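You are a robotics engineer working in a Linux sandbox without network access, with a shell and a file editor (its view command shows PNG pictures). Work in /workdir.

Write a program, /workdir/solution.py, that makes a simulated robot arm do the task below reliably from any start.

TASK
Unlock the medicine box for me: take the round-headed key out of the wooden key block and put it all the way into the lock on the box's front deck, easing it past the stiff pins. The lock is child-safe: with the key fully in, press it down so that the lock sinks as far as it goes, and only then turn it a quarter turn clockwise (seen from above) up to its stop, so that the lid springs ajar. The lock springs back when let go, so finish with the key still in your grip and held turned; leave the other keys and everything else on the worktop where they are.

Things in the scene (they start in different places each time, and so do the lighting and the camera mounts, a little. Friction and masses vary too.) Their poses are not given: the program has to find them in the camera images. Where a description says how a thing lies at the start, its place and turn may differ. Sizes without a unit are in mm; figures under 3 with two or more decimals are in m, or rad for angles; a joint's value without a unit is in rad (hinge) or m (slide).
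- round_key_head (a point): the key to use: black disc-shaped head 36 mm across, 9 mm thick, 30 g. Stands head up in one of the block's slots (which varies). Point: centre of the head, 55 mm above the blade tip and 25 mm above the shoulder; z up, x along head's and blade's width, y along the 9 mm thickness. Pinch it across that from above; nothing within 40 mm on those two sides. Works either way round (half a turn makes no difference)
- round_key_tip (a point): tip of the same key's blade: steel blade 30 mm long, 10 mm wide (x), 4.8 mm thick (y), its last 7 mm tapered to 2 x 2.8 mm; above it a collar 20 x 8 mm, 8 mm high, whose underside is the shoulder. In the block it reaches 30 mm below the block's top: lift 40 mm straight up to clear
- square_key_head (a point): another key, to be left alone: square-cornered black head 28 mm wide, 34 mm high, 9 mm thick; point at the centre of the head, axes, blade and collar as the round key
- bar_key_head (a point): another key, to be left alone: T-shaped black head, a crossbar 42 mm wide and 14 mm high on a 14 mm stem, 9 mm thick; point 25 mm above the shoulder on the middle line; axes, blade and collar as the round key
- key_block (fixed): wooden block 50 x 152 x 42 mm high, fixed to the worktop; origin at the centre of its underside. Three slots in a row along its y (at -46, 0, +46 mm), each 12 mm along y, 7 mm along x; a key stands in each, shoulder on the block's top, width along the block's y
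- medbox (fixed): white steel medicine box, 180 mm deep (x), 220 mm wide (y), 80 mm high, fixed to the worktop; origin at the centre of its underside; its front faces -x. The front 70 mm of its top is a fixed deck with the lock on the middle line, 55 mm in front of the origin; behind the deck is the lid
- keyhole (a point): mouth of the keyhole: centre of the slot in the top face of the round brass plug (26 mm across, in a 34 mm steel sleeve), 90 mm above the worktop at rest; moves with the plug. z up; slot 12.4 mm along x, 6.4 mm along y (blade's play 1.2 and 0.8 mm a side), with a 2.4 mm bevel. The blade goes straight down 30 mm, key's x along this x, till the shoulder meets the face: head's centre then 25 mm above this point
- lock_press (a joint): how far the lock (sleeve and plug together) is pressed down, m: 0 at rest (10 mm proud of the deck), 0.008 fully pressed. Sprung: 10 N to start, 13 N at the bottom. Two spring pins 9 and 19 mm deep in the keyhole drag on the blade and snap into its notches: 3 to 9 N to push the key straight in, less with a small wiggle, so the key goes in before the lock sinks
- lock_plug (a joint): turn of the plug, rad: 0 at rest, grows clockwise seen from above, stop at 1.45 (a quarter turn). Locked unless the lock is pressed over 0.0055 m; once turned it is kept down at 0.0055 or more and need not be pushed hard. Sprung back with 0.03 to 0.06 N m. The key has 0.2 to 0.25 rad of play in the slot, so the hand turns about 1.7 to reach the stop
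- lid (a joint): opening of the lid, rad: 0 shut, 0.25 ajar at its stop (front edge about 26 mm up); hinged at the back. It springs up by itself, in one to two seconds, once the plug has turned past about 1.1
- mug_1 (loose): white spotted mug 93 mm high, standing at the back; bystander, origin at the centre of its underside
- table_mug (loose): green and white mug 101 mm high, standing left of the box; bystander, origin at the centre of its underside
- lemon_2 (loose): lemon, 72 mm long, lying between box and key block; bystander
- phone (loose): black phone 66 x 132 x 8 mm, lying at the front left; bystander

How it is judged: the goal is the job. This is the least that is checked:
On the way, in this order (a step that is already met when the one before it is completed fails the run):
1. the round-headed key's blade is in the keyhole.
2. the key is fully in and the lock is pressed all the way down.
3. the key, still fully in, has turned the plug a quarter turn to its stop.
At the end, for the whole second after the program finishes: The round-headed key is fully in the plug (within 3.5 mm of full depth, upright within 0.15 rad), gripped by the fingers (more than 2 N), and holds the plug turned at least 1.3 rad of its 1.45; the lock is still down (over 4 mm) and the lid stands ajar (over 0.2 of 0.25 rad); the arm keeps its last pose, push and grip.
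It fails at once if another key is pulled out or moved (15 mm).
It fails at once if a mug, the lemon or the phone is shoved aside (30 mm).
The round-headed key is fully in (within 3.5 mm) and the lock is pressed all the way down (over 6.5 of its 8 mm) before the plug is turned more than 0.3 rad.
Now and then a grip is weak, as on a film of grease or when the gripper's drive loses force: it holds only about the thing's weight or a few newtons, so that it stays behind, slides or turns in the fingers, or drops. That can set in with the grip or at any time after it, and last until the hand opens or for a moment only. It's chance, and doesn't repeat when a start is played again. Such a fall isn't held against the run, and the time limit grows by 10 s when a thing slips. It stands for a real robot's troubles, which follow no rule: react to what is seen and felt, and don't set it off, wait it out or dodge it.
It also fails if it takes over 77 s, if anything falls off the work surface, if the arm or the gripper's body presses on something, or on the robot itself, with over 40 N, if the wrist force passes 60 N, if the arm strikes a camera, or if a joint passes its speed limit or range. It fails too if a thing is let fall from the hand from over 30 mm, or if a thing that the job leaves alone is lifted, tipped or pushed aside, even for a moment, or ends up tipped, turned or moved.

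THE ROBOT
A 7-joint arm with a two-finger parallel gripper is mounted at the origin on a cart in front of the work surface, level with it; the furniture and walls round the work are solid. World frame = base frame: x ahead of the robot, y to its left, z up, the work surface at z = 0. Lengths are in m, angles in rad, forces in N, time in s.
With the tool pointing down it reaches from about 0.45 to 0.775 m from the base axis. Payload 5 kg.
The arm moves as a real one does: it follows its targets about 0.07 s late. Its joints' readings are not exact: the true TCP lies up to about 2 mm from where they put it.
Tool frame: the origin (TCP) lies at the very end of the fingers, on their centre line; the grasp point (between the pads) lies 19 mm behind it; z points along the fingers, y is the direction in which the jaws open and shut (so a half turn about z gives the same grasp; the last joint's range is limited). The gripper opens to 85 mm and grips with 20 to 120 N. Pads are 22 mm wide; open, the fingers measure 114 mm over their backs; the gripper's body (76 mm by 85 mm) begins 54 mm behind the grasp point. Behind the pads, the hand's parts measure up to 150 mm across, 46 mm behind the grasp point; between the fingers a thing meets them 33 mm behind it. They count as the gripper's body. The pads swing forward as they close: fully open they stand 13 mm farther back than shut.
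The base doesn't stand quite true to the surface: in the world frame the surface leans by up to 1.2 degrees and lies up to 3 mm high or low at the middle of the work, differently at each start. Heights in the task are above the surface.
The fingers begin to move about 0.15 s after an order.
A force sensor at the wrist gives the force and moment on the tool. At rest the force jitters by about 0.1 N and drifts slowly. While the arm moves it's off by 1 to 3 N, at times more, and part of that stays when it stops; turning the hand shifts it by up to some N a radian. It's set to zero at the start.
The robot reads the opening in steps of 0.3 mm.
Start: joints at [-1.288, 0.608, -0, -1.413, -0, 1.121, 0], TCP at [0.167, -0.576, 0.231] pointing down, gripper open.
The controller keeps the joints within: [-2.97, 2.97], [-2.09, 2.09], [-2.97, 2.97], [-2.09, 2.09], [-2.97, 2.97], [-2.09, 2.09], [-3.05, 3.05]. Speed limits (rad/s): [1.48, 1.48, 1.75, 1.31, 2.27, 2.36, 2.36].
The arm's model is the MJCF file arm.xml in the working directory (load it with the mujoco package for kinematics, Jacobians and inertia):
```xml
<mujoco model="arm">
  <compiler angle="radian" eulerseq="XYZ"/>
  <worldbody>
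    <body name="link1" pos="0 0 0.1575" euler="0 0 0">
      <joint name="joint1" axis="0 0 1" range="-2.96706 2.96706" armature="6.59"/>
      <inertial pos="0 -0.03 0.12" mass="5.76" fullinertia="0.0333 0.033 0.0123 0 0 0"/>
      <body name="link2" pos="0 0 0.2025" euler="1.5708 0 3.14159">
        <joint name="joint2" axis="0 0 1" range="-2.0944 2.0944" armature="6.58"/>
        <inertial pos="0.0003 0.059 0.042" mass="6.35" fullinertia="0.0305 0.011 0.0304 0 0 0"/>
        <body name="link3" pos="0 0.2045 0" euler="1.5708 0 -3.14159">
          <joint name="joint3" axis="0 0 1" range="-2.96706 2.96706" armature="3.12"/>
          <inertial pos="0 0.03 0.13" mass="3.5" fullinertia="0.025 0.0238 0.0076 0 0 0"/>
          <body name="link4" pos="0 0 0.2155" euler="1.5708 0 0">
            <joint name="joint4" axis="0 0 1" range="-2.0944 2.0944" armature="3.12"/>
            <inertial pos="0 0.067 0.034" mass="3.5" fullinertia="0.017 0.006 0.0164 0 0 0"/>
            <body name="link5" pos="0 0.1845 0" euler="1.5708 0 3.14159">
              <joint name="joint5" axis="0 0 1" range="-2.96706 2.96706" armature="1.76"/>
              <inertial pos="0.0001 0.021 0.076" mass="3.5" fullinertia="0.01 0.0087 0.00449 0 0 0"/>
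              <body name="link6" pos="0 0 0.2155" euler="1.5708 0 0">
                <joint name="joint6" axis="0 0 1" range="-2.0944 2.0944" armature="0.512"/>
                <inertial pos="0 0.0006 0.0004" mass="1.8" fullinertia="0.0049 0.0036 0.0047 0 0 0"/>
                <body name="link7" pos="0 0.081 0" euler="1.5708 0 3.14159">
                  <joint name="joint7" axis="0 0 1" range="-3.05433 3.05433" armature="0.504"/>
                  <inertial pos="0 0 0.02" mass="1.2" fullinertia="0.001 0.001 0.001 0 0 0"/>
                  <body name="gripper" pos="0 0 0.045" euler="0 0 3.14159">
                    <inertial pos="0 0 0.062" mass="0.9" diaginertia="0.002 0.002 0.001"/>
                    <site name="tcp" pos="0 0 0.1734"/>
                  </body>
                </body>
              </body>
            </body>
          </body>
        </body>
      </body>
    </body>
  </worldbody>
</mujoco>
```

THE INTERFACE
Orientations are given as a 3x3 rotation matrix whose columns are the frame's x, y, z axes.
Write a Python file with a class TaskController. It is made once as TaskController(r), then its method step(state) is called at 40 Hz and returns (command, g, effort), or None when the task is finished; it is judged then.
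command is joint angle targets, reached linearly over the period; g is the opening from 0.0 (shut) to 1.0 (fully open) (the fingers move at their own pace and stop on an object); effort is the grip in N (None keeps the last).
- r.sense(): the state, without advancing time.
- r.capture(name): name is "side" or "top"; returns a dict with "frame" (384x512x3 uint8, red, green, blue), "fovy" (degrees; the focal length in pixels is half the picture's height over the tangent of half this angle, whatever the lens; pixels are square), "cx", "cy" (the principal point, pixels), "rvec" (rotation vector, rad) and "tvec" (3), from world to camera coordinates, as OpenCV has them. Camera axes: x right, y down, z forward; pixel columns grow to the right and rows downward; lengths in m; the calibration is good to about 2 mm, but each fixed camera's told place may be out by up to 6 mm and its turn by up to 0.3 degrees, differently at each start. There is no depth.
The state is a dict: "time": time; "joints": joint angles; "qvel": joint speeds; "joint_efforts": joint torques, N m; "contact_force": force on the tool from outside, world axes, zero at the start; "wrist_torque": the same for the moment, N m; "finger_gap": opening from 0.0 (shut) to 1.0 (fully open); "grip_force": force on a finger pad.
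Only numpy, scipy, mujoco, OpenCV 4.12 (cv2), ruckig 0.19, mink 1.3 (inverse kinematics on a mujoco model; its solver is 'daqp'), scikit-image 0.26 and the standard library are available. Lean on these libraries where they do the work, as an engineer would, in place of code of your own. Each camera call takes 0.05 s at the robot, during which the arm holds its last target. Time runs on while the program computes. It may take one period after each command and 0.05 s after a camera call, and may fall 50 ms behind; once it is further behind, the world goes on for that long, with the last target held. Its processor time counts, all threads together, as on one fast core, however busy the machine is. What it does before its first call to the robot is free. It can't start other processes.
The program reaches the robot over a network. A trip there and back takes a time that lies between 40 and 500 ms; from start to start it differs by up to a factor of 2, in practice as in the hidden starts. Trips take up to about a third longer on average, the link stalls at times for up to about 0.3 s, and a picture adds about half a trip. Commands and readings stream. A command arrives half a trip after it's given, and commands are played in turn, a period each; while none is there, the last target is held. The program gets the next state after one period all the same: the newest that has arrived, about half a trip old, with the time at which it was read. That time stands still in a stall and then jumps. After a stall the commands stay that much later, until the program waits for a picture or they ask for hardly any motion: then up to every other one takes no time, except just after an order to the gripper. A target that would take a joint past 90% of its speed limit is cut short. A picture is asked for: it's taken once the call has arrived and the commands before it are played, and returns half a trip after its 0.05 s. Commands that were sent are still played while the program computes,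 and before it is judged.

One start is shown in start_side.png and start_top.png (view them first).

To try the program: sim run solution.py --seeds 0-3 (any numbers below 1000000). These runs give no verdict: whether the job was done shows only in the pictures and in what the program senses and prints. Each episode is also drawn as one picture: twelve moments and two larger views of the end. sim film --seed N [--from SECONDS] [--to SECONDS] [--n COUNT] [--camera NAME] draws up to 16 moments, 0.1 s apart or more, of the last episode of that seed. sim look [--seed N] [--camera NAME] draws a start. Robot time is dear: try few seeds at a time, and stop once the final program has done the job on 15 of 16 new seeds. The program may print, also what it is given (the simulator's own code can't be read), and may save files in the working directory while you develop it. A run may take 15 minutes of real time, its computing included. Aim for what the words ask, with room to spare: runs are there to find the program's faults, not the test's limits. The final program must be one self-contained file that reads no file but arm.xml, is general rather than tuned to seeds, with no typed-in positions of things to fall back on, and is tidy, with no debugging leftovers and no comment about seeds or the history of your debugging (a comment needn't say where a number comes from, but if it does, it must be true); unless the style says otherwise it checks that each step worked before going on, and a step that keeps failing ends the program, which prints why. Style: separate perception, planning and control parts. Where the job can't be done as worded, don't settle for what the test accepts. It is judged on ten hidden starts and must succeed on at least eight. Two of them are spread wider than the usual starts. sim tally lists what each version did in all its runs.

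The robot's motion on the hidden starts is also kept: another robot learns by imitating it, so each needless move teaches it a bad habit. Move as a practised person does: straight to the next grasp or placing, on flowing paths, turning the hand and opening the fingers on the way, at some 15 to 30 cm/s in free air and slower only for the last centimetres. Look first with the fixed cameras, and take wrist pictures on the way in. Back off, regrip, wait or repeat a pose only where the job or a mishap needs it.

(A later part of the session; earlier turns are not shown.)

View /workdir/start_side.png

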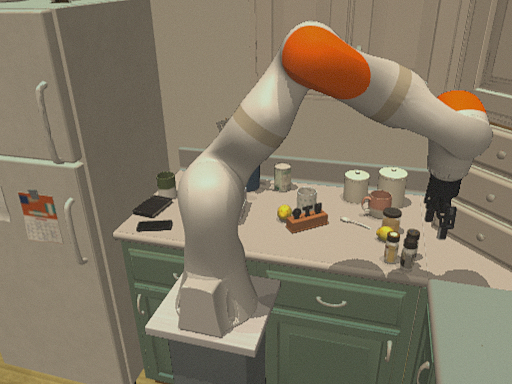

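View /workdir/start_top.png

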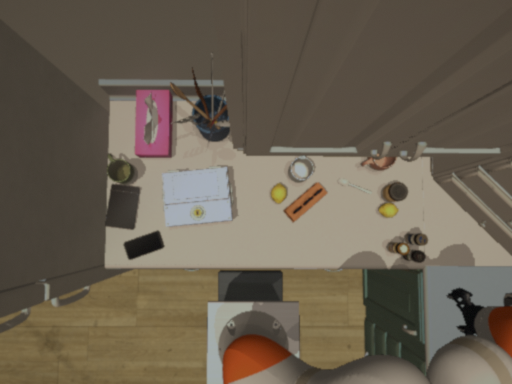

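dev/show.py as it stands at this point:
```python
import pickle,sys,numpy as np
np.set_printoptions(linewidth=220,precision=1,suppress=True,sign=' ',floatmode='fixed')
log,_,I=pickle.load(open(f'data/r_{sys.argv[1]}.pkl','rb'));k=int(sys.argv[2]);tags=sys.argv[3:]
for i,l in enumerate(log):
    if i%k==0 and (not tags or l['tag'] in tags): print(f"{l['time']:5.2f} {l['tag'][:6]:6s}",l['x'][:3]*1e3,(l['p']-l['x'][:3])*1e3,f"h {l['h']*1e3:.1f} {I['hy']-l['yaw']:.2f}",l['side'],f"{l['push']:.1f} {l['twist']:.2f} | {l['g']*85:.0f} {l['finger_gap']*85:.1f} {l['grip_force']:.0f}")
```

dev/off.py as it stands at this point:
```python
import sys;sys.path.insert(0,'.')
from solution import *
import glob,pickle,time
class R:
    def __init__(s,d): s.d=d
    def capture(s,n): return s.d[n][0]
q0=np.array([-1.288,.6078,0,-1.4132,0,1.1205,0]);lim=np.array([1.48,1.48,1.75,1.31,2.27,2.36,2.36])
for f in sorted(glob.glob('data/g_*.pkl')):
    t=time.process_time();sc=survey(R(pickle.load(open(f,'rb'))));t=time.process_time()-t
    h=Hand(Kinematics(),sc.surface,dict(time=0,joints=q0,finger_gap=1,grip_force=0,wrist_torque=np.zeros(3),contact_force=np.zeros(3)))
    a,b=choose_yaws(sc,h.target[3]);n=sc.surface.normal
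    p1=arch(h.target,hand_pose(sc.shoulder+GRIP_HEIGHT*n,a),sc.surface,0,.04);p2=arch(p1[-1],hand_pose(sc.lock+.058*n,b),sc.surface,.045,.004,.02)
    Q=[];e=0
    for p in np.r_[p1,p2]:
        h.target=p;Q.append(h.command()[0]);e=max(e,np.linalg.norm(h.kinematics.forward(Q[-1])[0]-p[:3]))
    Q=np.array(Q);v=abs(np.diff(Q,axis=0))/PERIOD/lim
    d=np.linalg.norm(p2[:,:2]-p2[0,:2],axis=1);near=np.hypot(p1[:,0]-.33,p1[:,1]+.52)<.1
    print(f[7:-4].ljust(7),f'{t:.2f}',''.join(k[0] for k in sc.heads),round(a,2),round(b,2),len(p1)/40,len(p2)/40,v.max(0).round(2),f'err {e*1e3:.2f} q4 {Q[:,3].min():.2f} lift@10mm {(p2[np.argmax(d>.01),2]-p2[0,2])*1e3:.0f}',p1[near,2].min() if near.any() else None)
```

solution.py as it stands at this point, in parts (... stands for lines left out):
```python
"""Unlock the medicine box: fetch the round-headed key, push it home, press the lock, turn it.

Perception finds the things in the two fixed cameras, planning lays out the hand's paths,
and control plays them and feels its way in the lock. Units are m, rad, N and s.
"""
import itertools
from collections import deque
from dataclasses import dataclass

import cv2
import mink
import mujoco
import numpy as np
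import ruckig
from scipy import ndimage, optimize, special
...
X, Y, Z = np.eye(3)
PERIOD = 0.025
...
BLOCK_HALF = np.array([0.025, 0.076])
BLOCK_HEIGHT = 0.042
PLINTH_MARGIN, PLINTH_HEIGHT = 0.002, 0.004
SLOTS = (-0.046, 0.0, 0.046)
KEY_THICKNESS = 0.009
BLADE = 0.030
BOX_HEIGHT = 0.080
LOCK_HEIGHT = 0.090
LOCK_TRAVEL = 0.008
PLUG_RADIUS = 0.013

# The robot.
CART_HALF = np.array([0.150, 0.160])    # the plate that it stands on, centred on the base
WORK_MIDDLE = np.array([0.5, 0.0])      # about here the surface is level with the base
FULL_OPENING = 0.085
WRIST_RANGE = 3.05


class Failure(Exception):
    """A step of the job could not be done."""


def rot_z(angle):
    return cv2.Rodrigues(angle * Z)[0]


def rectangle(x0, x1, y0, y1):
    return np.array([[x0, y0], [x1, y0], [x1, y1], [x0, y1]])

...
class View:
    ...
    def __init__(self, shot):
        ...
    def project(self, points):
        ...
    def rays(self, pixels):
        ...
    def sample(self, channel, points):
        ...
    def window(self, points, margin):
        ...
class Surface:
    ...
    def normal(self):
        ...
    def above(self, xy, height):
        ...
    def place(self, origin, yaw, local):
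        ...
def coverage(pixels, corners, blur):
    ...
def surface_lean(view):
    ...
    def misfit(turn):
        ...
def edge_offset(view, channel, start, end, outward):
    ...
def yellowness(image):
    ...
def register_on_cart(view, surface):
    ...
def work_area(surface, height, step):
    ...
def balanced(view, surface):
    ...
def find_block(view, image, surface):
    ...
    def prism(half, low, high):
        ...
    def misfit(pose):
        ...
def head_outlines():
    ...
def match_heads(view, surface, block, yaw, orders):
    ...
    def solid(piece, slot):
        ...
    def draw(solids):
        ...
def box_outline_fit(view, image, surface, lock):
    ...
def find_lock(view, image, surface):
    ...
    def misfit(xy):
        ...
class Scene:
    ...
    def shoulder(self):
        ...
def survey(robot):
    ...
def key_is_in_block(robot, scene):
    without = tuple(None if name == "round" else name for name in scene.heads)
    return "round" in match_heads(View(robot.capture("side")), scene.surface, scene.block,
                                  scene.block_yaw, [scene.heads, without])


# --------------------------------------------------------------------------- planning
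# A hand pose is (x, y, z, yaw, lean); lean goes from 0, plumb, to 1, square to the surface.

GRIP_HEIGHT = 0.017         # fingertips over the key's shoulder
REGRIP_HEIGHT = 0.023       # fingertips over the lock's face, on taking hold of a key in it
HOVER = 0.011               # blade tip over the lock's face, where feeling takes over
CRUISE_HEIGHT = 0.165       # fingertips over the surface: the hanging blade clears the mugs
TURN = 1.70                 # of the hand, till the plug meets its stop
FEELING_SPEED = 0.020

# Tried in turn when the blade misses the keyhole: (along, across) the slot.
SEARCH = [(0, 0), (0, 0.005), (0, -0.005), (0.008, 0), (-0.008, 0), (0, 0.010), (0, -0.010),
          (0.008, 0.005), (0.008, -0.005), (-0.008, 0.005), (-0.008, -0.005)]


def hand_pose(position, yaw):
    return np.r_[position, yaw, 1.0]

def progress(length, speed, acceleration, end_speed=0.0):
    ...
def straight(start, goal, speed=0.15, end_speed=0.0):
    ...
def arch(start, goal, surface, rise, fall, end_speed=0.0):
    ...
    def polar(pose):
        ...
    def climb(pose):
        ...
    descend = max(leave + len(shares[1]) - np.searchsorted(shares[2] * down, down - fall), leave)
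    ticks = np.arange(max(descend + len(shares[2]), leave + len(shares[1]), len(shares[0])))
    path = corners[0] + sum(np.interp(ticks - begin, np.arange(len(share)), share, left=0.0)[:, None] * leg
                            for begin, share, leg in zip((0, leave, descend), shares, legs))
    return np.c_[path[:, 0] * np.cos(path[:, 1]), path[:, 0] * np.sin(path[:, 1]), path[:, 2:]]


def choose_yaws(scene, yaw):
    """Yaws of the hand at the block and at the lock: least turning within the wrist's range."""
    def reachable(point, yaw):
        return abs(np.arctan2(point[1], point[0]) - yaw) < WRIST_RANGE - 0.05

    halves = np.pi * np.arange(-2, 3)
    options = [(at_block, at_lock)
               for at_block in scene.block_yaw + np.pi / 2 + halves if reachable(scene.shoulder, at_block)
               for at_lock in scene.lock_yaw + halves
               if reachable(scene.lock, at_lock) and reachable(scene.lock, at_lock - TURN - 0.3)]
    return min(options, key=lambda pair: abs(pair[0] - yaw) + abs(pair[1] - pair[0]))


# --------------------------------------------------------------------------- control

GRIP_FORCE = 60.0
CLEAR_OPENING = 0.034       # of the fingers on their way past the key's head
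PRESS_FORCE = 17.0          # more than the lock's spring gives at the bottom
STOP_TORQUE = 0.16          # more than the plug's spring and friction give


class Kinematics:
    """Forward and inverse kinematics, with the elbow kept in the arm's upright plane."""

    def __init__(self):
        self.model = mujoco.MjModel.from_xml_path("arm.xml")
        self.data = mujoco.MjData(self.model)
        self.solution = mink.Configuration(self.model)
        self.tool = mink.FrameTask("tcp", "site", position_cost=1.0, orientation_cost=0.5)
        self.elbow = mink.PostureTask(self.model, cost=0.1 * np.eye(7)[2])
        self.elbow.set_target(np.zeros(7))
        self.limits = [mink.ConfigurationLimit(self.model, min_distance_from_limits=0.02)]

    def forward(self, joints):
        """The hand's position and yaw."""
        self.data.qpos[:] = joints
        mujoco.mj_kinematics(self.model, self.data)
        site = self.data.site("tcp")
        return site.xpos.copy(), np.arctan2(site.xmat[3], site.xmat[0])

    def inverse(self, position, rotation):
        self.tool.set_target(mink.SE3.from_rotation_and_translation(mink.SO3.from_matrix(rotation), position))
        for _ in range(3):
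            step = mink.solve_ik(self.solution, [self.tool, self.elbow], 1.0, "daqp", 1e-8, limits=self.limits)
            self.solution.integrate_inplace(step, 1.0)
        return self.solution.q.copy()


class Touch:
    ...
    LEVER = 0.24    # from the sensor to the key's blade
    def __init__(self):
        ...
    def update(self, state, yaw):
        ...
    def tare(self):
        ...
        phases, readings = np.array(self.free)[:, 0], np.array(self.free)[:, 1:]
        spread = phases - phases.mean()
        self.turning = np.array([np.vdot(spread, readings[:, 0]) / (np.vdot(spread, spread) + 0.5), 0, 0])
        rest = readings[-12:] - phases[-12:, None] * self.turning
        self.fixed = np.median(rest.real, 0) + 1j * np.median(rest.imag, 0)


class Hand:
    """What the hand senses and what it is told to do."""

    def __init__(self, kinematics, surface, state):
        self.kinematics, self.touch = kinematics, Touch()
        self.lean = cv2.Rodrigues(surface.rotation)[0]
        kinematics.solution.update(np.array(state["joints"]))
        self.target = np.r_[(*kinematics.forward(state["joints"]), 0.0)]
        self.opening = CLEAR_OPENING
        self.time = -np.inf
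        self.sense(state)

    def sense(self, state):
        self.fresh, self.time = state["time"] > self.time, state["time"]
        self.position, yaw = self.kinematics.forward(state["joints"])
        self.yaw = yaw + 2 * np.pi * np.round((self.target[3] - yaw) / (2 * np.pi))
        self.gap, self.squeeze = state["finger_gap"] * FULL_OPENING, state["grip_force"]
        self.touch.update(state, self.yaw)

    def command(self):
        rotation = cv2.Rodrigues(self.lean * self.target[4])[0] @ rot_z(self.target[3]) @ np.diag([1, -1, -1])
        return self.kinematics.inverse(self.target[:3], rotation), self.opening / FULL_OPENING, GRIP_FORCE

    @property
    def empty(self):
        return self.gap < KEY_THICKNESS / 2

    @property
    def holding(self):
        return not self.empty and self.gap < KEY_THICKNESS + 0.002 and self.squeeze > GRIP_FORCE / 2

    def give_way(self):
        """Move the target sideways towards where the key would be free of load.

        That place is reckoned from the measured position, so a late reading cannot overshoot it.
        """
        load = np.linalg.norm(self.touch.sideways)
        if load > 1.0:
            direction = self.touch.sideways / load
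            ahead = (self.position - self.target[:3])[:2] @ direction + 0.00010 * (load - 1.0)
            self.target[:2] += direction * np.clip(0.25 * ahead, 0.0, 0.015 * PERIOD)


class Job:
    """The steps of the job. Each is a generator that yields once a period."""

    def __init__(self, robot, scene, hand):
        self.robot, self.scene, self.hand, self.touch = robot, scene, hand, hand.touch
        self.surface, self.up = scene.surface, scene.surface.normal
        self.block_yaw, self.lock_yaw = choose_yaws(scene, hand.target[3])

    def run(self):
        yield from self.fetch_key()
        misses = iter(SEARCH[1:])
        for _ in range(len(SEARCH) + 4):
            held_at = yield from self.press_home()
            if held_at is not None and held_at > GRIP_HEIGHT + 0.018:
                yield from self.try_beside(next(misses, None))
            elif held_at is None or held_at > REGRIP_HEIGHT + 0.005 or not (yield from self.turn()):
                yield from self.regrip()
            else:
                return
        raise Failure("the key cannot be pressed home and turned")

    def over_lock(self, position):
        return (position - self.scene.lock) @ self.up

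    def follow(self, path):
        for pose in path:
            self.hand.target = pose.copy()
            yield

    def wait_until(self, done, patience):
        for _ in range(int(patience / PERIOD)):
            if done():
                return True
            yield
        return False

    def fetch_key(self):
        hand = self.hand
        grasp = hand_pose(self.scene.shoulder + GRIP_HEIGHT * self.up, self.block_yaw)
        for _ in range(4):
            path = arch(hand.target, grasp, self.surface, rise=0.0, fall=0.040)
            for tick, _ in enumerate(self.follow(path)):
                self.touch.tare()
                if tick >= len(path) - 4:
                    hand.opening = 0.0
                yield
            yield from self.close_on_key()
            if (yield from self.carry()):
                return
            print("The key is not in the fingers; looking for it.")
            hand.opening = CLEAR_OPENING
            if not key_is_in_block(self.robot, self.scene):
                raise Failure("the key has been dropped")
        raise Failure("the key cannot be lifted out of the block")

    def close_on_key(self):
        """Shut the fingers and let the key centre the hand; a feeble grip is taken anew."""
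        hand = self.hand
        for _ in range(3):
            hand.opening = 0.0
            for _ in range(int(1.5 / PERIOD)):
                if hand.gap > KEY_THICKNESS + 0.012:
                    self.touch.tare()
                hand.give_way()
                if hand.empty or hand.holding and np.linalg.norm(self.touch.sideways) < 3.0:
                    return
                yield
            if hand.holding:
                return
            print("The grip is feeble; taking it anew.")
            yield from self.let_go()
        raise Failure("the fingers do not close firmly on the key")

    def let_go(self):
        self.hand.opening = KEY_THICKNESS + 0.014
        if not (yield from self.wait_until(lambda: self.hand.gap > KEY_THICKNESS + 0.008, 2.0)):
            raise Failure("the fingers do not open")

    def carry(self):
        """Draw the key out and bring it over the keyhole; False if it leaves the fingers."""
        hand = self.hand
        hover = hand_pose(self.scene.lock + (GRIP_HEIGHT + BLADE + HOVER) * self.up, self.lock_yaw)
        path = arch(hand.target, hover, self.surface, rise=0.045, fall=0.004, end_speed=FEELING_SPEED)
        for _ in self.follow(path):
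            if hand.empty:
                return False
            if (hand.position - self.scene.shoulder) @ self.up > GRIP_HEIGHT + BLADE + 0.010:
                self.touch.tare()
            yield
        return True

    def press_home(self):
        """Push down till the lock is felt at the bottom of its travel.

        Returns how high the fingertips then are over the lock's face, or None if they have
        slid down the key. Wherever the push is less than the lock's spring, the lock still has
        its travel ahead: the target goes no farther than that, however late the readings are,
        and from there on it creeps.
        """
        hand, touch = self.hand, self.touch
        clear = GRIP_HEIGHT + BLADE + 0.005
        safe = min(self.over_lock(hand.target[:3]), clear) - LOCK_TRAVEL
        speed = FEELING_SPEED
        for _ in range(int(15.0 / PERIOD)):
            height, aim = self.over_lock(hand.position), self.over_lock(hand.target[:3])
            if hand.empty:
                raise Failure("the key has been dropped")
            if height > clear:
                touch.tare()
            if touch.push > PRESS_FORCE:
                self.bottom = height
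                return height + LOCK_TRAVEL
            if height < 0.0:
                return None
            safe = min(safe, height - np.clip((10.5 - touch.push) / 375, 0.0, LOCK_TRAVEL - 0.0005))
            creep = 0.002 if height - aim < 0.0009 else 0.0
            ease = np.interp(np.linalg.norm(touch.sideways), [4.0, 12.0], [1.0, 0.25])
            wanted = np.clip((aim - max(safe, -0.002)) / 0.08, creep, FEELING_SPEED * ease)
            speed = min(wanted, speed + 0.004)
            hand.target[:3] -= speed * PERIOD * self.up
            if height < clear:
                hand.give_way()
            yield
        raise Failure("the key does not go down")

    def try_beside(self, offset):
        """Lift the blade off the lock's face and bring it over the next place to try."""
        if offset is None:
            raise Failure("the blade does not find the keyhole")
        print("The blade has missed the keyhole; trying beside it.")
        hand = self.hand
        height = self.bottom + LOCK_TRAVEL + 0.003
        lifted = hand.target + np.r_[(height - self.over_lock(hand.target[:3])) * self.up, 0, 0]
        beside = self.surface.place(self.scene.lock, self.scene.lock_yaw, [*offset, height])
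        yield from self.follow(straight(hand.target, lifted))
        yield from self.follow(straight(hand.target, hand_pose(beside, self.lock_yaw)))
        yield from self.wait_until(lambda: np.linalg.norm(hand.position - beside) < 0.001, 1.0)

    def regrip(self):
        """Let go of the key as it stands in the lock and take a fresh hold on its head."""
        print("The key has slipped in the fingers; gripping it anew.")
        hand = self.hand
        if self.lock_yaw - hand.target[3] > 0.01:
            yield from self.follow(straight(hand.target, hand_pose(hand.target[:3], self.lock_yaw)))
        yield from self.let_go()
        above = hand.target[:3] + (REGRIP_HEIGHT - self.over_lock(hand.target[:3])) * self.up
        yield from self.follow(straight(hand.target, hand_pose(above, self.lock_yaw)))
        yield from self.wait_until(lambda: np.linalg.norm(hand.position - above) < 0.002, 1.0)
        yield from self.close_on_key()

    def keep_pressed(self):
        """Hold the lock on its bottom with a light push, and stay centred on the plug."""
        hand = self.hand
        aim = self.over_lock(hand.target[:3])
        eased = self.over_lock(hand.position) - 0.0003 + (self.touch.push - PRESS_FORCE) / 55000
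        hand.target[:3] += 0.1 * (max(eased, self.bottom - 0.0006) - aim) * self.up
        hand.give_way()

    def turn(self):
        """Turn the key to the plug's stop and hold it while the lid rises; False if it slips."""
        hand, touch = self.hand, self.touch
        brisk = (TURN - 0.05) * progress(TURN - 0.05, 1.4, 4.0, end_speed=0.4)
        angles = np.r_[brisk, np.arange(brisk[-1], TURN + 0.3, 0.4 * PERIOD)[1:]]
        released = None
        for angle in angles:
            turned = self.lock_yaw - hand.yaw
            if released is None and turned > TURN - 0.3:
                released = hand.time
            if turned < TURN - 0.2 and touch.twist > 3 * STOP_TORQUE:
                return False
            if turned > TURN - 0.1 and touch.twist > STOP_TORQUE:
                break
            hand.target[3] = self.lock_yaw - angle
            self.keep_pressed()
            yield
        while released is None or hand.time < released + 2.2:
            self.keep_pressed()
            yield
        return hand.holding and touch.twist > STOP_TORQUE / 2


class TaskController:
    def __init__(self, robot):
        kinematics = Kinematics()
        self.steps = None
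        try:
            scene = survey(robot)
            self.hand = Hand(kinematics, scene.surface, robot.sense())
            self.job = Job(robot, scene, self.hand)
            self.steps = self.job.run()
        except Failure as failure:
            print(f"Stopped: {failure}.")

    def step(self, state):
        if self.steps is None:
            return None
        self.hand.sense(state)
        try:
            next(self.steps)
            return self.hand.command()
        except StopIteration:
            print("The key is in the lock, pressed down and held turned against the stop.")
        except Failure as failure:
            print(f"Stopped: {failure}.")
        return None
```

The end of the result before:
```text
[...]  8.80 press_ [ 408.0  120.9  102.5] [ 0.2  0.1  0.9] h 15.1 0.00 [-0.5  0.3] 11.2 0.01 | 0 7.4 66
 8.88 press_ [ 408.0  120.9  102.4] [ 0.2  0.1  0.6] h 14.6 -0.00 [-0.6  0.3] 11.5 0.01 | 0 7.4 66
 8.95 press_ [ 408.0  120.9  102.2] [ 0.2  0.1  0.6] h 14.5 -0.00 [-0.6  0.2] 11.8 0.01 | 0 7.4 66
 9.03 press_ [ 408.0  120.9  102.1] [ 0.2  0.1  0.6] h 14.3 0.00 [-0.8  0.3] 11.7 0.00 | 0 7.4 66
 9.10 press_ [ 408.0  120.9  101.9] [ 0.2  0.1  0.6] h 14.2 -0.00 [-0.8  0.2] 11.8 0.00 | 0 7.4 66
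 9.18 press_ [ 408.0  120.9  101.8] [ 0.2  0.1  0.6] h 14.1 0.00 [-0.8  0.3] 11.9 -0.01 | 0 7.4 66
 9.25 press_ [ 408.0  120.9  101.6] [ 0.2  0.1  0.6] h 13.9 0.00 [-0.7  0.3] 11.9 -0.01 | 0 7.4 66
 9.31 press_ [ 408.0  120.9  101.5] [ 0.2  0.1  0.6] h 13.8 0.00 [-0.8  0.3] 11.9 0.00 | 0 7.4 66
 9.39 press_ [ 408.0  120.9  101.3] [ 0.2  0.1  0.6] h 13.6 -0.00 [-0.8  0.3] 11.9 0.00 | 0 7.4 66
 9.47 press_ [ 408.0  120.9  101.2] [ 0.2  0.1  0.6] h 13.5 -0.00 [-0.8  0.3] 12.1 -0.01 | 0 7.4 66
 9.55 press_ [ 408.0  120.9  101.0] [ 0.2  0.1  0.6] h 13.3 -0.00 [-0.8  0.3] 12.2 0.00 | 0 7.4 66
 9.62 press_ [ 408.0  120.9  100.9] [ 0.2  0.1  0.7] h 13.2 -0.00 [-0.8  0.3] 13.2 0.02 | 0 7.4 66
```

```bash
cd /workdir; python dev/show.py 367716 1 carry | sed -n 10,26p; python dev/show.py 419047 1 carry | sed -n 10,26p
```

```text
 4.20 carry  [ 465.6 -203.1   71.7] [  0.2  -0.0 -13.3] h -30.9 1.90 [ 0.1 -0.0] -0.3 0.00 | 0 7.7 58
 4.21 carry  [ 465.6 -203.1   75.5] [  0.3   0.0 -17.0] h -30.9 1.90 [ 0.2  0.0] -0.4 0.00 | 0 7.7 58
 4.25 carry  [ 465.5 -203.1   79.7] [  0.3  -0.0 -20.7] h -30.3 1.90 [ 0.4 -0.2] -0.9 0.01 | 0 7.7 58
 4.28 carry  [ 465.4 -203.1   84.2] [  0.4   0.0 -24.5] h -29.6 1.90 [ 0.6 -0.2] -1.1 -0.01 | 0 7.7 58
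 4.30 carry  [ 465.3 -203.1   88.9] [  0.4   0.0 -28.2] h -28.6 1.90 [ 0.6 -0.1] -1.4 0.00 | 0 7.7 58
 4.33 carry  [ 465.2 -203.1   93.9] [  0.5   0.0 -31.7] h -27.1 1.90 [ 0.6 -0.1] -2.1 0.00 | 0 7.7 58
 4.35 carry  [ 465.1 -203.1   98.8] [  0.9  -0.1 -34.6] h -25.1 1.90 [ 6.6 -1.8] -3.0 -0.01 | 0 7.7 58
 4.38 carry  [ 465.0 -203.1  103.8] [  1.0  -0.1 -37.1] h -22.6 1.90 [ 5.2 -1.4] -2.4 -0.02 | 0 7.7 58
 4.40 carry  [ 465.0 -203.0  108.8] [  1.0  -0.3 -39.2] h -19.7 1.90 [ 5.3 -1.5] -2.6 -0.00 | 0 7.9 47
 4.42 carry  [ 464.9 -202.7  113.8] [  1.0  -0.5 -40.7] h -16.2 1.90 [ 4.5 -1.3] -2.3 -0.01 | 0 8.5 20
 4.45 carry  [ 464.9 -202.2  118.8] [  0.9  -0.9 -41.9] h -12.4 1.90 [ 2.5 -0.7] -1.3 -0.02 | 0 8.8 8
 4.47 carry  [ 465.0 -201.4  123.8] [  0.6  -1.7 -42.6] h -8.2 1.90 [ 4.4 -1.3] -2.6 -0.02 | 0 7.7 38
 4.50 carry  [ 465.1 -200.2  128.8] [  0.5  -3.0 -43.1] h -3.6 1.90 [ 1.5 -0.4] -0.8 -0.00 | 0 7.4 64
 4.53 carry  [ 465.3 -198.5  133.7] [  0.1  -4.6 -43.2] h 1.1 1.90 [-0.0 -0.0] -0.5 -0.01 | 0 7.4 65
 4.55 carry  [ 465.6 -196.3  138.4] [ -0.4  -6.7 -43.1] h 6.0 1.90 [-0.0 -0.0] -0.2 0.01 | 0 7.4 65
 4.58 carry  [ 465.9 -193.7  142.9] [ -0.9  -9.3 -42.7] h 10.9 1.90 [-0.0 -0.0] 0.2 -0.01 | 0 7.4 65
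 4.60 carry  [ 466.4 -190.6  147.1] [ -1.3 -12.3 -41.9] h 15.9 1.90 [-0.1 -0.0] -0.1 -0.00 | 0 7.4 65
 3.97 carry  [ 454.6 -303.7   68.5] [ -0.1   0.1 -13.3] h -30.9 1.27 [-0.0 -0.1] 0.0 -0.01 | 0 7.9 61
 3.98 carry  [ 454.7 -303.8   72.3] [ -0.2   0.2 -17.0] h -30.9 1.27 [-0.0  0.0] -0.2 0.00 | 0 7.9 61
 4.02 carry  [ 454.7 -303.9   76.5] [ -0.2   0.4 -20.9] h -30.6 1.27 [-0.0 -0.0] -0.6 0.00 | 0 7.9 61
 4.04 carry  [ 454.7 -303.9   81.0] [ -0.3   0.4 -25.0] h -30.1 1.27 [-0.0 -0.0] -0.7 0.00 | 0 7.9 61
 4.07 carry  [ 454.8 -304.0   85.8] [ -0.3   0.4 -29.0] h -29.3 1.27 [-0.0 -0.0] -0.7 -0.01 | 0 7.9 61
 4.09 carry  [ 454.8 -304.0   90.7] [ -0.4   0.5 -32.7] h -28.2 1.27 [ 0.0 -0.0] -1.5 -0.01 | 0 7.9 61
 4.12 carry  [ 454.8 -304.1   95.7] [ -0.5   0.6 -35.4] h -25.9 1.27 [-0.0 -0.0] -1.8 -0.00 | 0 7.9 61
 4.12 carry  [ 454.9 -304.2  100.6] [ -0.5   0.7 -40.4] h -25.9 1.27 [-0.0 -0.0] -1.8 -0.00 | 0 7.9 61
 4.15 carry  [ 455.0 -304.2  105.6] [ -0.6   0.6 -43.1] h -23.6 1.27 [-0.0 -0.0] -1.9 -0.00 | 0 7.9 61
 4.19 carry  [ 455.1 -304.0  110.6] [ -0.6   0.4 -43.2] h -18.7 1.27 [-0.1  0.0] -1.5 -0.00 | 0 7.9 61
 4.22 carry  [ 455.3 -303.6  115.6] [ -0.9  -0.1 -44.7] h -15.2 1.27 [-0.0 -0.0] -1.0 0.01 | 0 7.9 61
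 4.24 carry  [ 455.7 -302.8  120.6] [ -1.2  -0.9 -45.7] h -11.2 1.27 [ 0.0 -0.1] -0.9 -0.01 | 0 7.9 61
 4.27 carry  [ 456.2 -301.7  125.6] [ -1.6  -2.0 -46.3] h -6.8 1.27 [-0.1 -0.1] -0.6 -0.01 | 0 7.9 61
 4.29 carry  [ 456.8 -300.2  130.5] [ -2.2  -3.7 -46.6] h -2.1 1.27 [-0.0  0.0] -0.6 -0.00 | 0 7.9 61
 4.32 carry  [ 457.7 -298.2  135.3] [ -2.9  -5.8 -46.5] h 2.7 1.27 [ 0.0 -0.0] -0.4 -0.00 | 0 7.9 61
 4.33 carry  [ 458.7 -295.7  139.9] [ -3.9  -8.3 -47.8] h 5.9 1.27 [ 0.0 -0.0] -0.2 0.00 | 0 7.9 61
 4.35 carry  [ 459.8 -292.8  144.1] [ -5.0 -11.3 -48.8] h 9.3 1.27 [-0.1 -0.1] -0.7 -0.00 | 0 7.9 61
```

```bash
cd /workdir; python - <<'E'
s=open('solution.py').read()
def rep(a,b):
    global s
    assert s.count(a)==1,(s.count(a),a); s=s.replace(a,b)
def between(a,b,new):
    global s
    i=s.index(a);j=s.index(b,i);s=s[:i]+new+s[j:]
rep("""WRIST_RANGE = 3.05
""","""WRIST_RANGE = 3.05
WRIST_TO_TCP = 0.2994
INNER_REACH = 0.425

# The wall cabinet that overhangs the back of the worktop: its doors' front (x), its left
# end (y) and its underside (over the surface).
CABINET_FRONT, CABINET_END, CABINET_BOTTOM = 0.570, 0.070, 0.472
""")
rep("CART_HALF = np.array([0.150, 0.160]) ","CART_HALF = np.array([0.151, 0.160]) ")
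rep("""# A hand pose is (x, y, z, yaw, lean); lean goes from 0, plumb, to 1, square to the surface.

GRIP_HEIGHT = 0.017  ""","""# A hand pose is (x, y, z, yaw, trim); trim goes from 0, plumb, to 1, square to the surface.

GRIP_HEIGHT = 0.014  """)
rep("""FEELING_SPEED = 0.020
""","""FEELING_SPEED = 0.020
SLIDE_ROOM = 0.024          # as far as the key can slide down and still be held
PIVOT = GRIP_HEIGHT + 0.020  # from the fingertips to the point of the blade that the hand leans about
""")
between("def arch(","def choose_yaws",'''def lean_back(position, surface):
    """Angle by which the hand must lean towards the robot for its wrist to clear the cabinet.

    It sets in gradually as the hand rises, within the play that the blade has in its slot.
    """
    wrist = (position + WRIST_TO_TCP * surface.normal - np.r_[WORK_MIDDLE, 0]) @ surface.rotation
    x, y, z = wrist + np.r_[WORK_MIDDLE, 0]
    aside = np.hypot(max(y - CABINET_END, 0.0), max(CABINET_BOTTOM - z, 0.0))
    room = np.interp(aside, [0.0, 0.028, 0.048, 0.068, 0.088, 0.098, 0.113, 0.125, 0.2],
                     [0.090, 0.086, 0.076, 0.065, 0.048, 0.033, 0.007, -0.030, -0.3])
    for_handles = np.clip(0.4 * (z - CABINET_BOTTOM), 0.0, 0.02)
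    excess = 0.003 * np.logaddexp(0.0, (x + room + for_handles - CABINET_FRONT) / 0.003)
    return np.arcsin(min(excess / (WRIST_TO_TCP + PIVOT), 0.5))


def arch(start, goal, surface, rise, fall, end_speed=0.0):
    """Poses of one flowing move: up, across at cruising height, and down.

    The first `rise` and the last `fall` metres of it are square to the surface.
    """
    def climb(pose):
        """The way up to cruising height and the speed for it: less where the hand has to lean."""
        height = max(surface.above(pose, CRUISE_HEIGHT)[2] - pose[2], 0.0)
        top = pose + height * np.r_[surface.normal, 0, 0]
        return top, height, np.interp(lean_back(top[:3], surface), [0.03, 0.2], [0.18, 0.08])

    (first, up, up_speed), (second, down, down_speed) = climb(start), climb(goal)
    turn = second[3] - first[3]
    swing = np.arctan2(second[1], second[0]) - np.arctan2(first[1], first[0])
    across = max(np.linalg.norm(second[:3] - first[:3]), 0.16 * abs(turn), 0.16 * abs(turn - swing))
    shares = [progress(up, up_speed, 0.6), progress(across, 0.28, 0.7),
              progress(down, down_speed, 0.6, end_speed)]
    leave = np.searchsorted(shares[0] * up, rise)
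    descend = max(leave + len(shares[1]) - np.searchsorted(shares[2] * down, down - fall), leave)
    ticks = np.arange(max(len(shares[0]), leave + len(shares[1]), descend + len(shares[2])))
    done = np.array([np.interp(ticks - begin, np.arange(len(share)), share, left=0.0)
                     for begin, share in zip((0, leave, descend), shares)])
    path = start + done.T @ np.diff([start, first, second, goal], axis=0)

    # Bow the path outward where it would pass nearer the base than the arm can fold.
    radius, bow = np.hypot(path[:, 0], path[:, 1]), 4 * done[1] * (1 - done[1])
    short = min(INNER_REACH, radius[0], radius[-1]) - radius
    path[:, :2] *= (1 + bow * max(np.max(short / (bow + 0.1)), 0.0) / radius)[:, None]
    return path


''')
rep("STOP_TORQUE = 0.16 ","STOP_TORQUE = 0.20 ")
between("    def forward(self","    def inverse",'''    def forward(self, joints):
        """The tool's position and rotation."""
        self.data.qpos[:] = joints
        mujoco.mj_kinematics(self.model, self.data)
        site = self.data.site("tcp")
        return site.xpos.copy(), site.xmat.reshape(3, 3).copy()

''')
between("class Hand:","    @property\n    def empty",'''class Hand:
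    """What the hand senses and what it is told to do.

    Its poses are those of an upright hand; leaning back leaves the blade where it is.
    """

    def __init__(self, kinematics, surface, state):
        self.kinematics, self.surface, self.touch = kinematics, surface, Touch()
        kinematics.solution.update(np.array(state["joints"]))
        position, rotation = kinematics.forward(state["joints"])
        self.target = np.r_[position, np.arctan2(rotation[1, 0], rotation[0, 0]), 0.0]
        self.opening = CLEAR_OPENING
        self.sense(state)

    def sense(self, state):
        position, rotation = self.kinematics.forward(state["joints"])
        self.position = position + PIVOT * (rotation[:, 2] + self.surface.normal)
        yaw = np.arctan2(rotation[1, 0], rotation[0, 0])
        self.yaw = yaw + 2 * np.pi * np.round((self.target[3] - yaw) / (2 * np.pi))
        self.time = state["time"]
        self.gap, self.squeeze = state["finger_gap"] * FULL_OPENING, state["grip_force"]
        self.touch.update(state, self.yaw)

    def command(self):
        position, yaw, trim = self.target[:3], *self.target[3:]
        upright = cv2.Rodrigues(trim * cv2.Rodrigues(self.surface.rotation)[0])[0]
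        leaning = cv2.Rodrigues(-lean_back(position, self.surface) * Y)[0] @ upright
        joints = self.kinematics.inverse(position + PIVOT * (leaning - upright) @ Z,
                                         leaning @ rot_z(yaw) @ np.diag([1, -1, -1]))
        return joints, self.opening / FULL_OPENING, GRIP_FORCE

''')
between("class Job:","class TaskController",'''class Job:
    """The steps of the job. Each is a generator that yields once a period."""

    def __init__(self, robot, scene, hand):
        self.robot, self.scene, self.hand, self.touch = robot, scene, hand, hand.touch
        self.surface, self.up = scene.surface, scene.surface.normal
        self.block_yaw, self.lock_yaw = choose_yaws(scene, hand.target[3])
        self.clear = None       # height of the hand over the lock above which the blade is free
        self.bottom = None      # height of the hand with the lock pressed all the way down

    def run(self):
        yield from self.fetch_key()
        places, regrips = iter(SEARCH), 0
        while True:
            outcome = yield from self.press_home()
            if outcome == "missed":
                yield from self.try_beside(next(places, None))
            elif outcome == "home" and (yield from self.turn()):
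                return
            elif regrips < 3:
                regrips += 1
                yield from self.regrip()
            else:
                raise Failure("the key cannot be pressed home and turned")

    def over_lock(self, position):
        return (position[:3] - self.scene.lock) @ self.up

    def raised(self, pose, height):
        return pose + height * np.r_[self.up, 0, 0]

    def follow(self, path):
        for pose in path:
            self.hand.target = pose.copy()
            yield

    def wait_until(self, done, patience):
        for _ in range(int(patience / PERIOD)):
            if done():
                return True
            yield
        return False

    def move_to(self, pose):
        yield from self.follow(straight(self.hand.target, pose))
        yield from self.wait_until(lambda: np.linalg.norm(self.hand.position - pose[:3]) < 0.0015, 1.0)

    def fetch_key(self):
        hand = self.hand
        grasp = hand_pose(self.scene.shoulder + GRIP_HEIGHT * self.up, self.block_yaw)
        for _ in range(4):
            path = arch(hand.target, grasp, self.surface, rise=0.0, fall=0.040)
            for tick, _ in enumerate(self.follow(path)):
                self.touch.tare()
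                if tick >= len(path) - 4:
                    hand.opening = 0.0
                yield
            yield from self.close_on_key()
            if (yield from self.carry()):
                return
            print("The key is not in the fingers; looking for it.")
            hand.opening = CLEAR_OPENING
            climb = self.surface.above(hand.target, CRUISE_HEIGHT)[2] - hand.target[2]
            yield from self.follow(straight(hand.target, self.raised(hand.target, max(climb, 0.0))))
            if not key_is_in_block(self.robot, self.scene):
                raise Failure("the key has been dropped")
        raise Failure("the key cannot be lifted out of the block")

    def close_on_key(self):
        """Shut the fingers and let the key centre the hand; a feeble grip is taken anew."""
        hand = self.hand
        for _ in range(3):
            hand.opening = 0.0
            for _ in range(int(1.5 / PERIOD)):
                if hand.gap > KEY_THICKNESS + 0.012:
                    self.touch.tare()
                hand.give_way()
                if hand.empty or hand.holding and np.linalg.norm(self.touch.sideways) < 3.0:
                    return
                yield
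            if hand.holding:
                return
            print("The grip is feeble; taking it anew.")
            yield from self.let_go()
        raise Failure("the fingers do not close firmly on the key")

    def let_go(self):
        self.hand.opening = KEY_THICKNESS + 0.014
        if not (yield from self.wait_until(lambda: self.hand.gap > KEY_THICKNESS + 0.008, 2.0)):
            raise Failure("the fingers do not open")

    def carry(self):
        """Draw the key out and bring it over the keyhole; False if it leaves the fingers.

        A change of the grip's force tells that the key may have slid down: it is then carried
        higher by as much as it can have slid.
        """
        hand = self.hand
        hover = hand_pose(self.scene.lock + (GRIP_HEIGHT + BLADE + HOVER) * self.up, self.lock_yaw)
        path = arch(hand.target, hover, self.surface, rise=0.045, fall=0.004, end_speed=FEELING_SPEED)
        ramp, extra, squeezes = iter(SLIDE_ROOM * progress(SLIDE_ROOM, 0.1, 0.6)), 0.0, []
        stride = np.zeros(5)
        for pose in path:
            if hand.empty:
                yield from self.follow(hand.target + np.cumsum(np.linspace(1, 0, 12))[:, None] * stride)
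                return False
            squeezes.append(hand.squeeze)
            if np.ptp(squeezes[6:] or 0.0) > 6.0:
                extra = next(ramp, extra)
            pose = self.raised(pose, extra)
            stride, hand.target = pose - hand.target, pose
            if (hand.position - self.scene.shoulder) @ self.up > GRIP_HEIGHT + BLADE + 0.010:
                self.touch.tare()
            yield
        self.clear = GRIP_HEIGHT + BLADE + 0.005 + extra
        return True

    def press_home(self):
        """Push down till the lock is felt at the bottom of its travel.

        Returns "home", "missed" if the blade stands on the lock's face, or "slipped" if the
        key is in the keyhole but not where it belongs in the fingers.
        Wherever the push is less than the lock's spring, the lock still has its travel ahead:
        the target goes no farther than that, however late the readings are, and then creeps.
        """
        hand, touch = self.hand, self.touch
        safe = min(self.over_lock(hand.target), self.clear) - LOCK_TRAVEL
        speed, first_touch = FEELING_SPEED, -np.inf
        for _ in range(int(15.0 / PERIOD)):
            height, aim = self.over_lock(hand.position), self.over_lock(hand.target)
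            if hand.empty:
                raise Failure("the key has been dropped")
            if height > self.clear:
                touch.tare()
            elif touch.push > 1.8:
                first_touch = max(first_touch, height)
            if height < -0.0005:
                return "slipped"    # any lower, and it would be the fingertips that press the lock
            if touch.push > PRESS_FORCE:
                self.bottom, held_at = height, height + LOCK_TRAVEL
                past_pins = first_touch - height > LOCK_TRAVEL + 0.010
                if held_at > GRIP_HEIGHT + (BLADE if past_pins else BLADE - 0.012):
                    return "missed"
                return "home" if held_at < REGRIP_HEIGHT + 0.005 else "slipped"
            safe = min(safe, height - np.clip((10.5 - touch.push) / 375, 0.0, LOCK_TRAVEL))
            creep = 0.0025 if height - aim < 0.0009 else 0.0
            ease = np.interp(np.linalg.norm(touch.sideways), [4.0, 12.0], [1.0, 0.25])
            wanted = np.clip((aim - max(safe, -0.002)) / 0.08, creep, FEELING_SPEED * ease)
            speed = min(wanted, speed + 0.004)
            hand.target = self.raised(hand.target, -speed * PERIOD)
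            if height < self.clear:
                hand.give_way()
            yield
        raise Failure("the key does not go down")

    def try_beside(self, offset):
        """Lift the blade off the lock's face and bring it over the next place to try."""
        if offset is None:
            raise Failure("the blade does not find the keyhole")
        print("The blade has missed the keyhole; trying beside it.")
        hand = self.hand
        height = self.bottom + LOCK_TRAVEL + 0.004
        yield from self.follow(straight(hand.target, self.raised(hand.target, height - self.over_lock(hand.target))))
        beside = self.surface.place(self.scene.lock, self.scene.lock_yaw, [*offset, height])
        yield from self.move_to(hand_pose(beside, self.lock_yaw))
        self.clear = height

    def regrip(self):
        """Let go of the key as it stands in the lock and take a fresh hold on its head."""
        print("The key has slipped in the fingers; gripping it anew.")
        hand = self.hand
        if self.lock_yaw - hand.target[3] > 0.01:
            for pose in straight(hand.target, hand_pose(hand.target[:3], self.lock_yaw)):
                hand.target[3] = pose[3]
                hand.give_way()
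                yield
        yield from self.let_go()
        yield from self.move_to(self.raised(hand.target, REGRIP_HEIGHT - self.over_lock(hand.target)))
        yield from self.close_on_key()

    def keep_pressed(self):
        """Hold the lock on its bottom with a light push, and stay centred on the plug."""
        hand = self.hand
        eased = self.over_lock(hand.position) - 0.0003 + (self.touch.push - PRESS_FORCE) / 55000
        hand.target = self.raised(hand.target, 0.1 * (max(eased, self.bottom - 0.0006) - self.over_lock(hand.target)))
        hand.give_way()

    def turn(self):
        """Turn the key to the plug's stop and hold it while the lid rises; False if it slips."""
        hand, touch = self.hand, self.touch
        brisk = TURN * progress(TURN, 1.4, 4.0, end_speed=0.35)
        angles = iter(np.r_[brisk, np.arange(TURN, TURN + 0.3, 0.35 * PERIOD)[1:]])
        stopped, lid_up = False, np.inf
        for _ in range(int(8.0 / PERIOD)):
            turned = self.lock_yaw - hand.yaw
            if turned < TURN - 0.3:
                if touch.twist > 2.5 * STOP_TORQUE:
                    return False
            else:
                lid_up = min(lid_up, hand.time + LID_TIME)
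            stopped = stopped or turned > TURN and touch.twist > STOP_TORQUE
            if not stopped:
                hand.target[3] = self.lock_yaw - next(angles, TURN + 0.3)
            if hand.time > lid_up:
                return stopped and hand.holding and touch.twist > STOP_TORQUE / 2
            self.keep_pressed()
            yield
        return False


''')
rep("SEARCH = [(0, 0), (0, 0.005)","SEARCH = [(0, 0.005)")
rep("""plug's spring and friction give
""","""plug's spring and friction give
LID_TIME = 2.1              # for the lid to spring up
""")
rep("from collections import deque\n","")
open('solution.py','w').write(s)
s=open('dev/off.py').read()
s=s.replace("e=max(e,np.linalg.norm(h.kinematics.forward(Q[-1])[0]-p[:3]))","P,Rr=h.kinematics.forward(Q[-1]);e=max(e,np.linalg.norm(P+PIVOT*(Rr[:,2]+n)-p[:3]));w=(P-.2994*Rr[:,2]-[.5,0,0])@sc.surface.rotation+[.5,0,0];cl=min(cl,*[np.linalg.norm(np.maximum([X0-c[0],c[1]-Y0,Z0-c[2]],0))-r for c,r in((w,.08),(w-.03*Rr[:,2],.065)) for X0,Y0,Z0 in((.57,.03,.475),(.59,.055,.46))]);le=max(le,lean_back(p[:3],sc.surface))").replace("Q=[];e=0","Q=[];e=0;cl=1;le=0").replace("p1[near,2].min() if near.any() else None","f'clear {cl*1e3:.0f} lean {le:.2f}',sc.shoulder.round(2)").replace(".058",".055")
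open('dev/off.py','w').write(s)
E
python dev/off.py; cat solution.py dev/wrap.py > dev/try.py; sim run dev/try.py --seeds 1,16,2,13 | grep -v drawn
```

```text
121596  0.41 rsb -1.66 -0.19 2.55 2.775 [0.43 0.26 0.   0.38 0.01 0.17 0.34] err 0.54 q4 -1.97 lift@10mm 85 clear 41 lean 0.00 [ 0.44 -0.25  0.04]
139740  0.37 sbr -1.72 -0.13 2.775 2.25 [0.41 0.29 0.   0.35 0.02 0.15 0.39] err 0.60 q4 -1.96 lift@10mm 86 clear 11 lean 0.01 [ 0.49 -0.21  0.04]
247696  0.39 rsb -1.61 -0.04 2.575 2.325 [0.44 0.26 0.   0.41 0.01 0.18 0.33] err 0.67 q4 -2.00 lift@10mm 85 clear 69 lean 0.00 [ 0.42 -0.22  0.04]
274014  0.34 bsr -1.77 -0.23 2.5 2.425 [0.44 0.27 0.   0.43 0.   0.19 0.39] err 0.34 q4 -2.02 lift@10mm 85 clear 55 lean 0.00 [ 0.4  -0.23  0.04]
327304  0.32 rbs -1.0 -0.07 3.1 2.475 [0.37 0.24 0.   0.33 0.16 0.37 0.16] err 0.34 q4 -1.99 lift@10mm 64 clear 10 lean 0.17 [ 0.56 -0.23  0.04]
345523  0.26 srb -1.27 0.15 2.65 2.45 [0.43 0.25 0.   0.4  0.   0.17 0.24] err 0.34 q4 -1.97 lift@10mm 85 clear 52 lean 0.00 [ 0.44 -0.21  0.04]
353231  0.30 rbs -1.75 0.22 2.525 2.8 [0.38 0.28 0.   0.38 0.04 0.22 0.34] err 0.64 q4 -1.83 lift@10mm 85 clear 10 lean 0.04 [ 0.49 -0.31  0.04]
367716  0.35 brs -1.85 0.05 2.725 2.325 [0.45 0.26 0.   0.38 0.01 0.16 0.45] err 0.71 q4 -2.05 lift@10mm 85 clear 28 lean 0.00 [ 0.47 -0.2   0.04]
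380654  0.34 brs -1.77 -0.1 2.175 2.7 [0.47 0.26 0.   0.44 0.01 0.21 0.39] err 0.64 q4 -2.02 lift@10mm 90 clear 59 lean 0.00 [ 0.34 -0.3   0.04]
388334  0.31 bsr -1.73 -0.21 2.45 2.5 [0.41 0.25 0.   0.33 0.01 0.16 0.36] err 0.49 q4 -1.93 lift@10mm 85 clear 39 lean 0.00 [ 0.44 -0.29  0.04]
405384  0.28 rbs -1.5 -0.22 2.575 2.775 [0.44 0.27 0.   0.39 0.01 0.18 0.29] err 0.59 q4 -2.01 lift@10mm 85 clear 54 lean 0.00 [ 0.43 -0.23  0.04]
419047  0.26 rbs -1.52 -0.25 2.45 2.65 [0.43 0.26 0.   0.33 0.01 0.15 0.28] err 0.58 q4 -1.97 lift@10mm 86 clear 40 lean 0.00 [ 0.45 -0.3   0.04]
419326  0.25 rbs -1.64 -0.05 2.25 2.55 [0.42 0.26 0.   0.32 0.01 0.17 0.33] err 0.47 q4 -1.96 lift@10mm 86 clear 37 lean 0.00 [ 0.41 -0.33  0.04]
420582  0.37 rsb -1.77 -0.11 1.95 3.475 [0.46 0.25 0.   0.37 0.01 0.19 0.43] err 0.64 q4 -2.01 lift@10mm 85 clear 53 lean 0.00 [ 0.33 -0.38  0.05]
451704  0.26 bsr -1.48 -0.06 2.425 2.7 [0.42 0.26 0.   0.37 0.01 0.18 0.29] err 0.41 q4 -1.95 lift@10mm 85 clear 32 lean 0.00 [ 0.41 -0.27  0.04]
466762  0.27 sbr -1.83 -0.21 2.75 2.575 [0.41 0.26 0.   0.35 0.01 0.16 0.36] err 0.67 q4 -1.92 lift@10mm 86 clear 14 lean 0.00 [ 0.48 -0.21  0.04]
479386  0.29 rbs -1.63 0.18 2.525 2.55 [0.44 0.26 0.   0.43 0.   0.19 0.35] err 0.42 q4 -2.00 lift@10mm 85 clear 41 lean 0.00 [ 0.4  -0.23  0.04]
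491105  0.29 brs -2.24 -0.12 2.6 2.7 [0.4  0.24 0.   0.33 0.01 0.16 0.48] err 0.62 q4 -1.88 lift@10mm 85 clear 26 lean 0.00 [ 0.47 -0.25  0.04]
494665  0.27 srb -1.48 -0.21 2.35 2.6 [0.47 0.26 0.   0.43 0.01 0.2  0.3 ] err 0.54 q4 -2.04 lift@10mm 89 clear 65 lean 0.00 [ 0.38 -0.27  0.04]
84623   0.31 rbs -1.68 -0.04 2.025 2.975 [0.46 0.24 0.   0.31 0.   0.16 0.37] err 0.39 q4 -2.01 lift@10mm 85 clear 68 lean 0.00 [ 0.38 -0.4   0.04]
seed 1: ran (15.2 s, 0.16 s of it while the program computed)
  peaks (forces smoothed over 0.04 s; joint_speed as a share of its limit): {'wrist_N': 25.43, 'joint_speed': 0.59}
  printed:
    The key is in the lock, pressed down and held turned against the stop.
    353231 fetch_key@0.6[2,1,0.02] close_on_key@3.1[1,17,0.04] carry@3.8[2,2,0.04] press_home@6.6[16,3,0.02] turn@9.7[26,8,0.31]
    block [ 0.487 -0.31   0.043] -0.18 lock [0.498 0.148 0.09 ] 0.22 grasp [ 1.5 -0.  14. ] in [0.2 0.5 6.3] end [1.5 2.1 6.5] turn 1.92 tw 0.30 push 12.8 side [ 0.2 -1. ] gap 7.9 sq 63
seed 16: ran (15.49 s, 0.19 s of it while the program computed)
  peaks (forces smoothed over 0.04 s; joint_speed as a share of its limit): {'wrist_N': 29.03, 'joint_speed': 0.59}
  printed:
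    The key is in the lock, pressed down and held turned against the stop.
    327304 fetch_key@0.6[1,1,0.02] close_on_key@3.7[7,1,0.02] carry@4.2[5,3,0.03] press_home@6.6[17,3,0.02] turn@10.0[30,8,0.34]
    block [ 0.559 -0.225  0.044] 0.57 lock [0.435 0.051 0.09 ] -0.07 grasp [ 0. -0. 14.] in [-0.7  0.1  6.5] end [ 0.1 -0.2  6.5] turn 1.82 tw 0.31 push 17.3 side [-1.8  0.6] gap 7.9 sq 63
seed 2: ran (14.67 s, 0.18 s of it while the program computed)
  peaks (forces smoothed over 0.04 s; joint_speed as a share of its limit): {'wrist_N': 22.78, 'joint_speed': 0.59}
  printed:
    The key is in the lock, pressed down and held turned against the stop.
    466762 fetch_key@0.5[2,0,0.02] close_on_key@3.2[1,0,0.01] carry@3.6[5,1,0.02] press_home@6.2[16,7,0.03] turn@9.3[24,11,0.35]
    block [ 0.481 -0.207  0.038] -0.26 lock [0.447 0.19  0.093] -0.21 grasp [ 0.  0. 14.] in [0.2 1.9 4.2] end [-1.1 -0.1  4.3] turn 1.80 tw 0.31 push 14.9 side [-1.5  0.5] gap 7.9 sq 62
seed 13: ran (15.33 s, 0.16 s of it while the program computed)
  peaks (forces smoothed over 0.04 s; joint_speed as a share of its limit): {'wrist_N': 25.44, 'joint_speed': 0.59}
  printed:
    The key is in the lock, pressed down and held turned against the stop.
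    491105 fetch_key@0.5[2,0,0.03] close_on_key@3.1[1,0,0.01] carry@3.5[2,3,0.03] press_home@6.2[17,12,0.02] turn@9.8[27,10,0.40]
    block [ 0.465 -0.249  0.041] -0.67 lock [0.463 0.184 0.092] -0.12 grasp [ 0.1 -0.  14. ] in [3.3 2.  5.7] end [ 0.7 -0.7  5.7] turn 1.91 tw 0.38 push 13.0 side [-0.4  0.1] gap 7.9 sq 63
4 run
```

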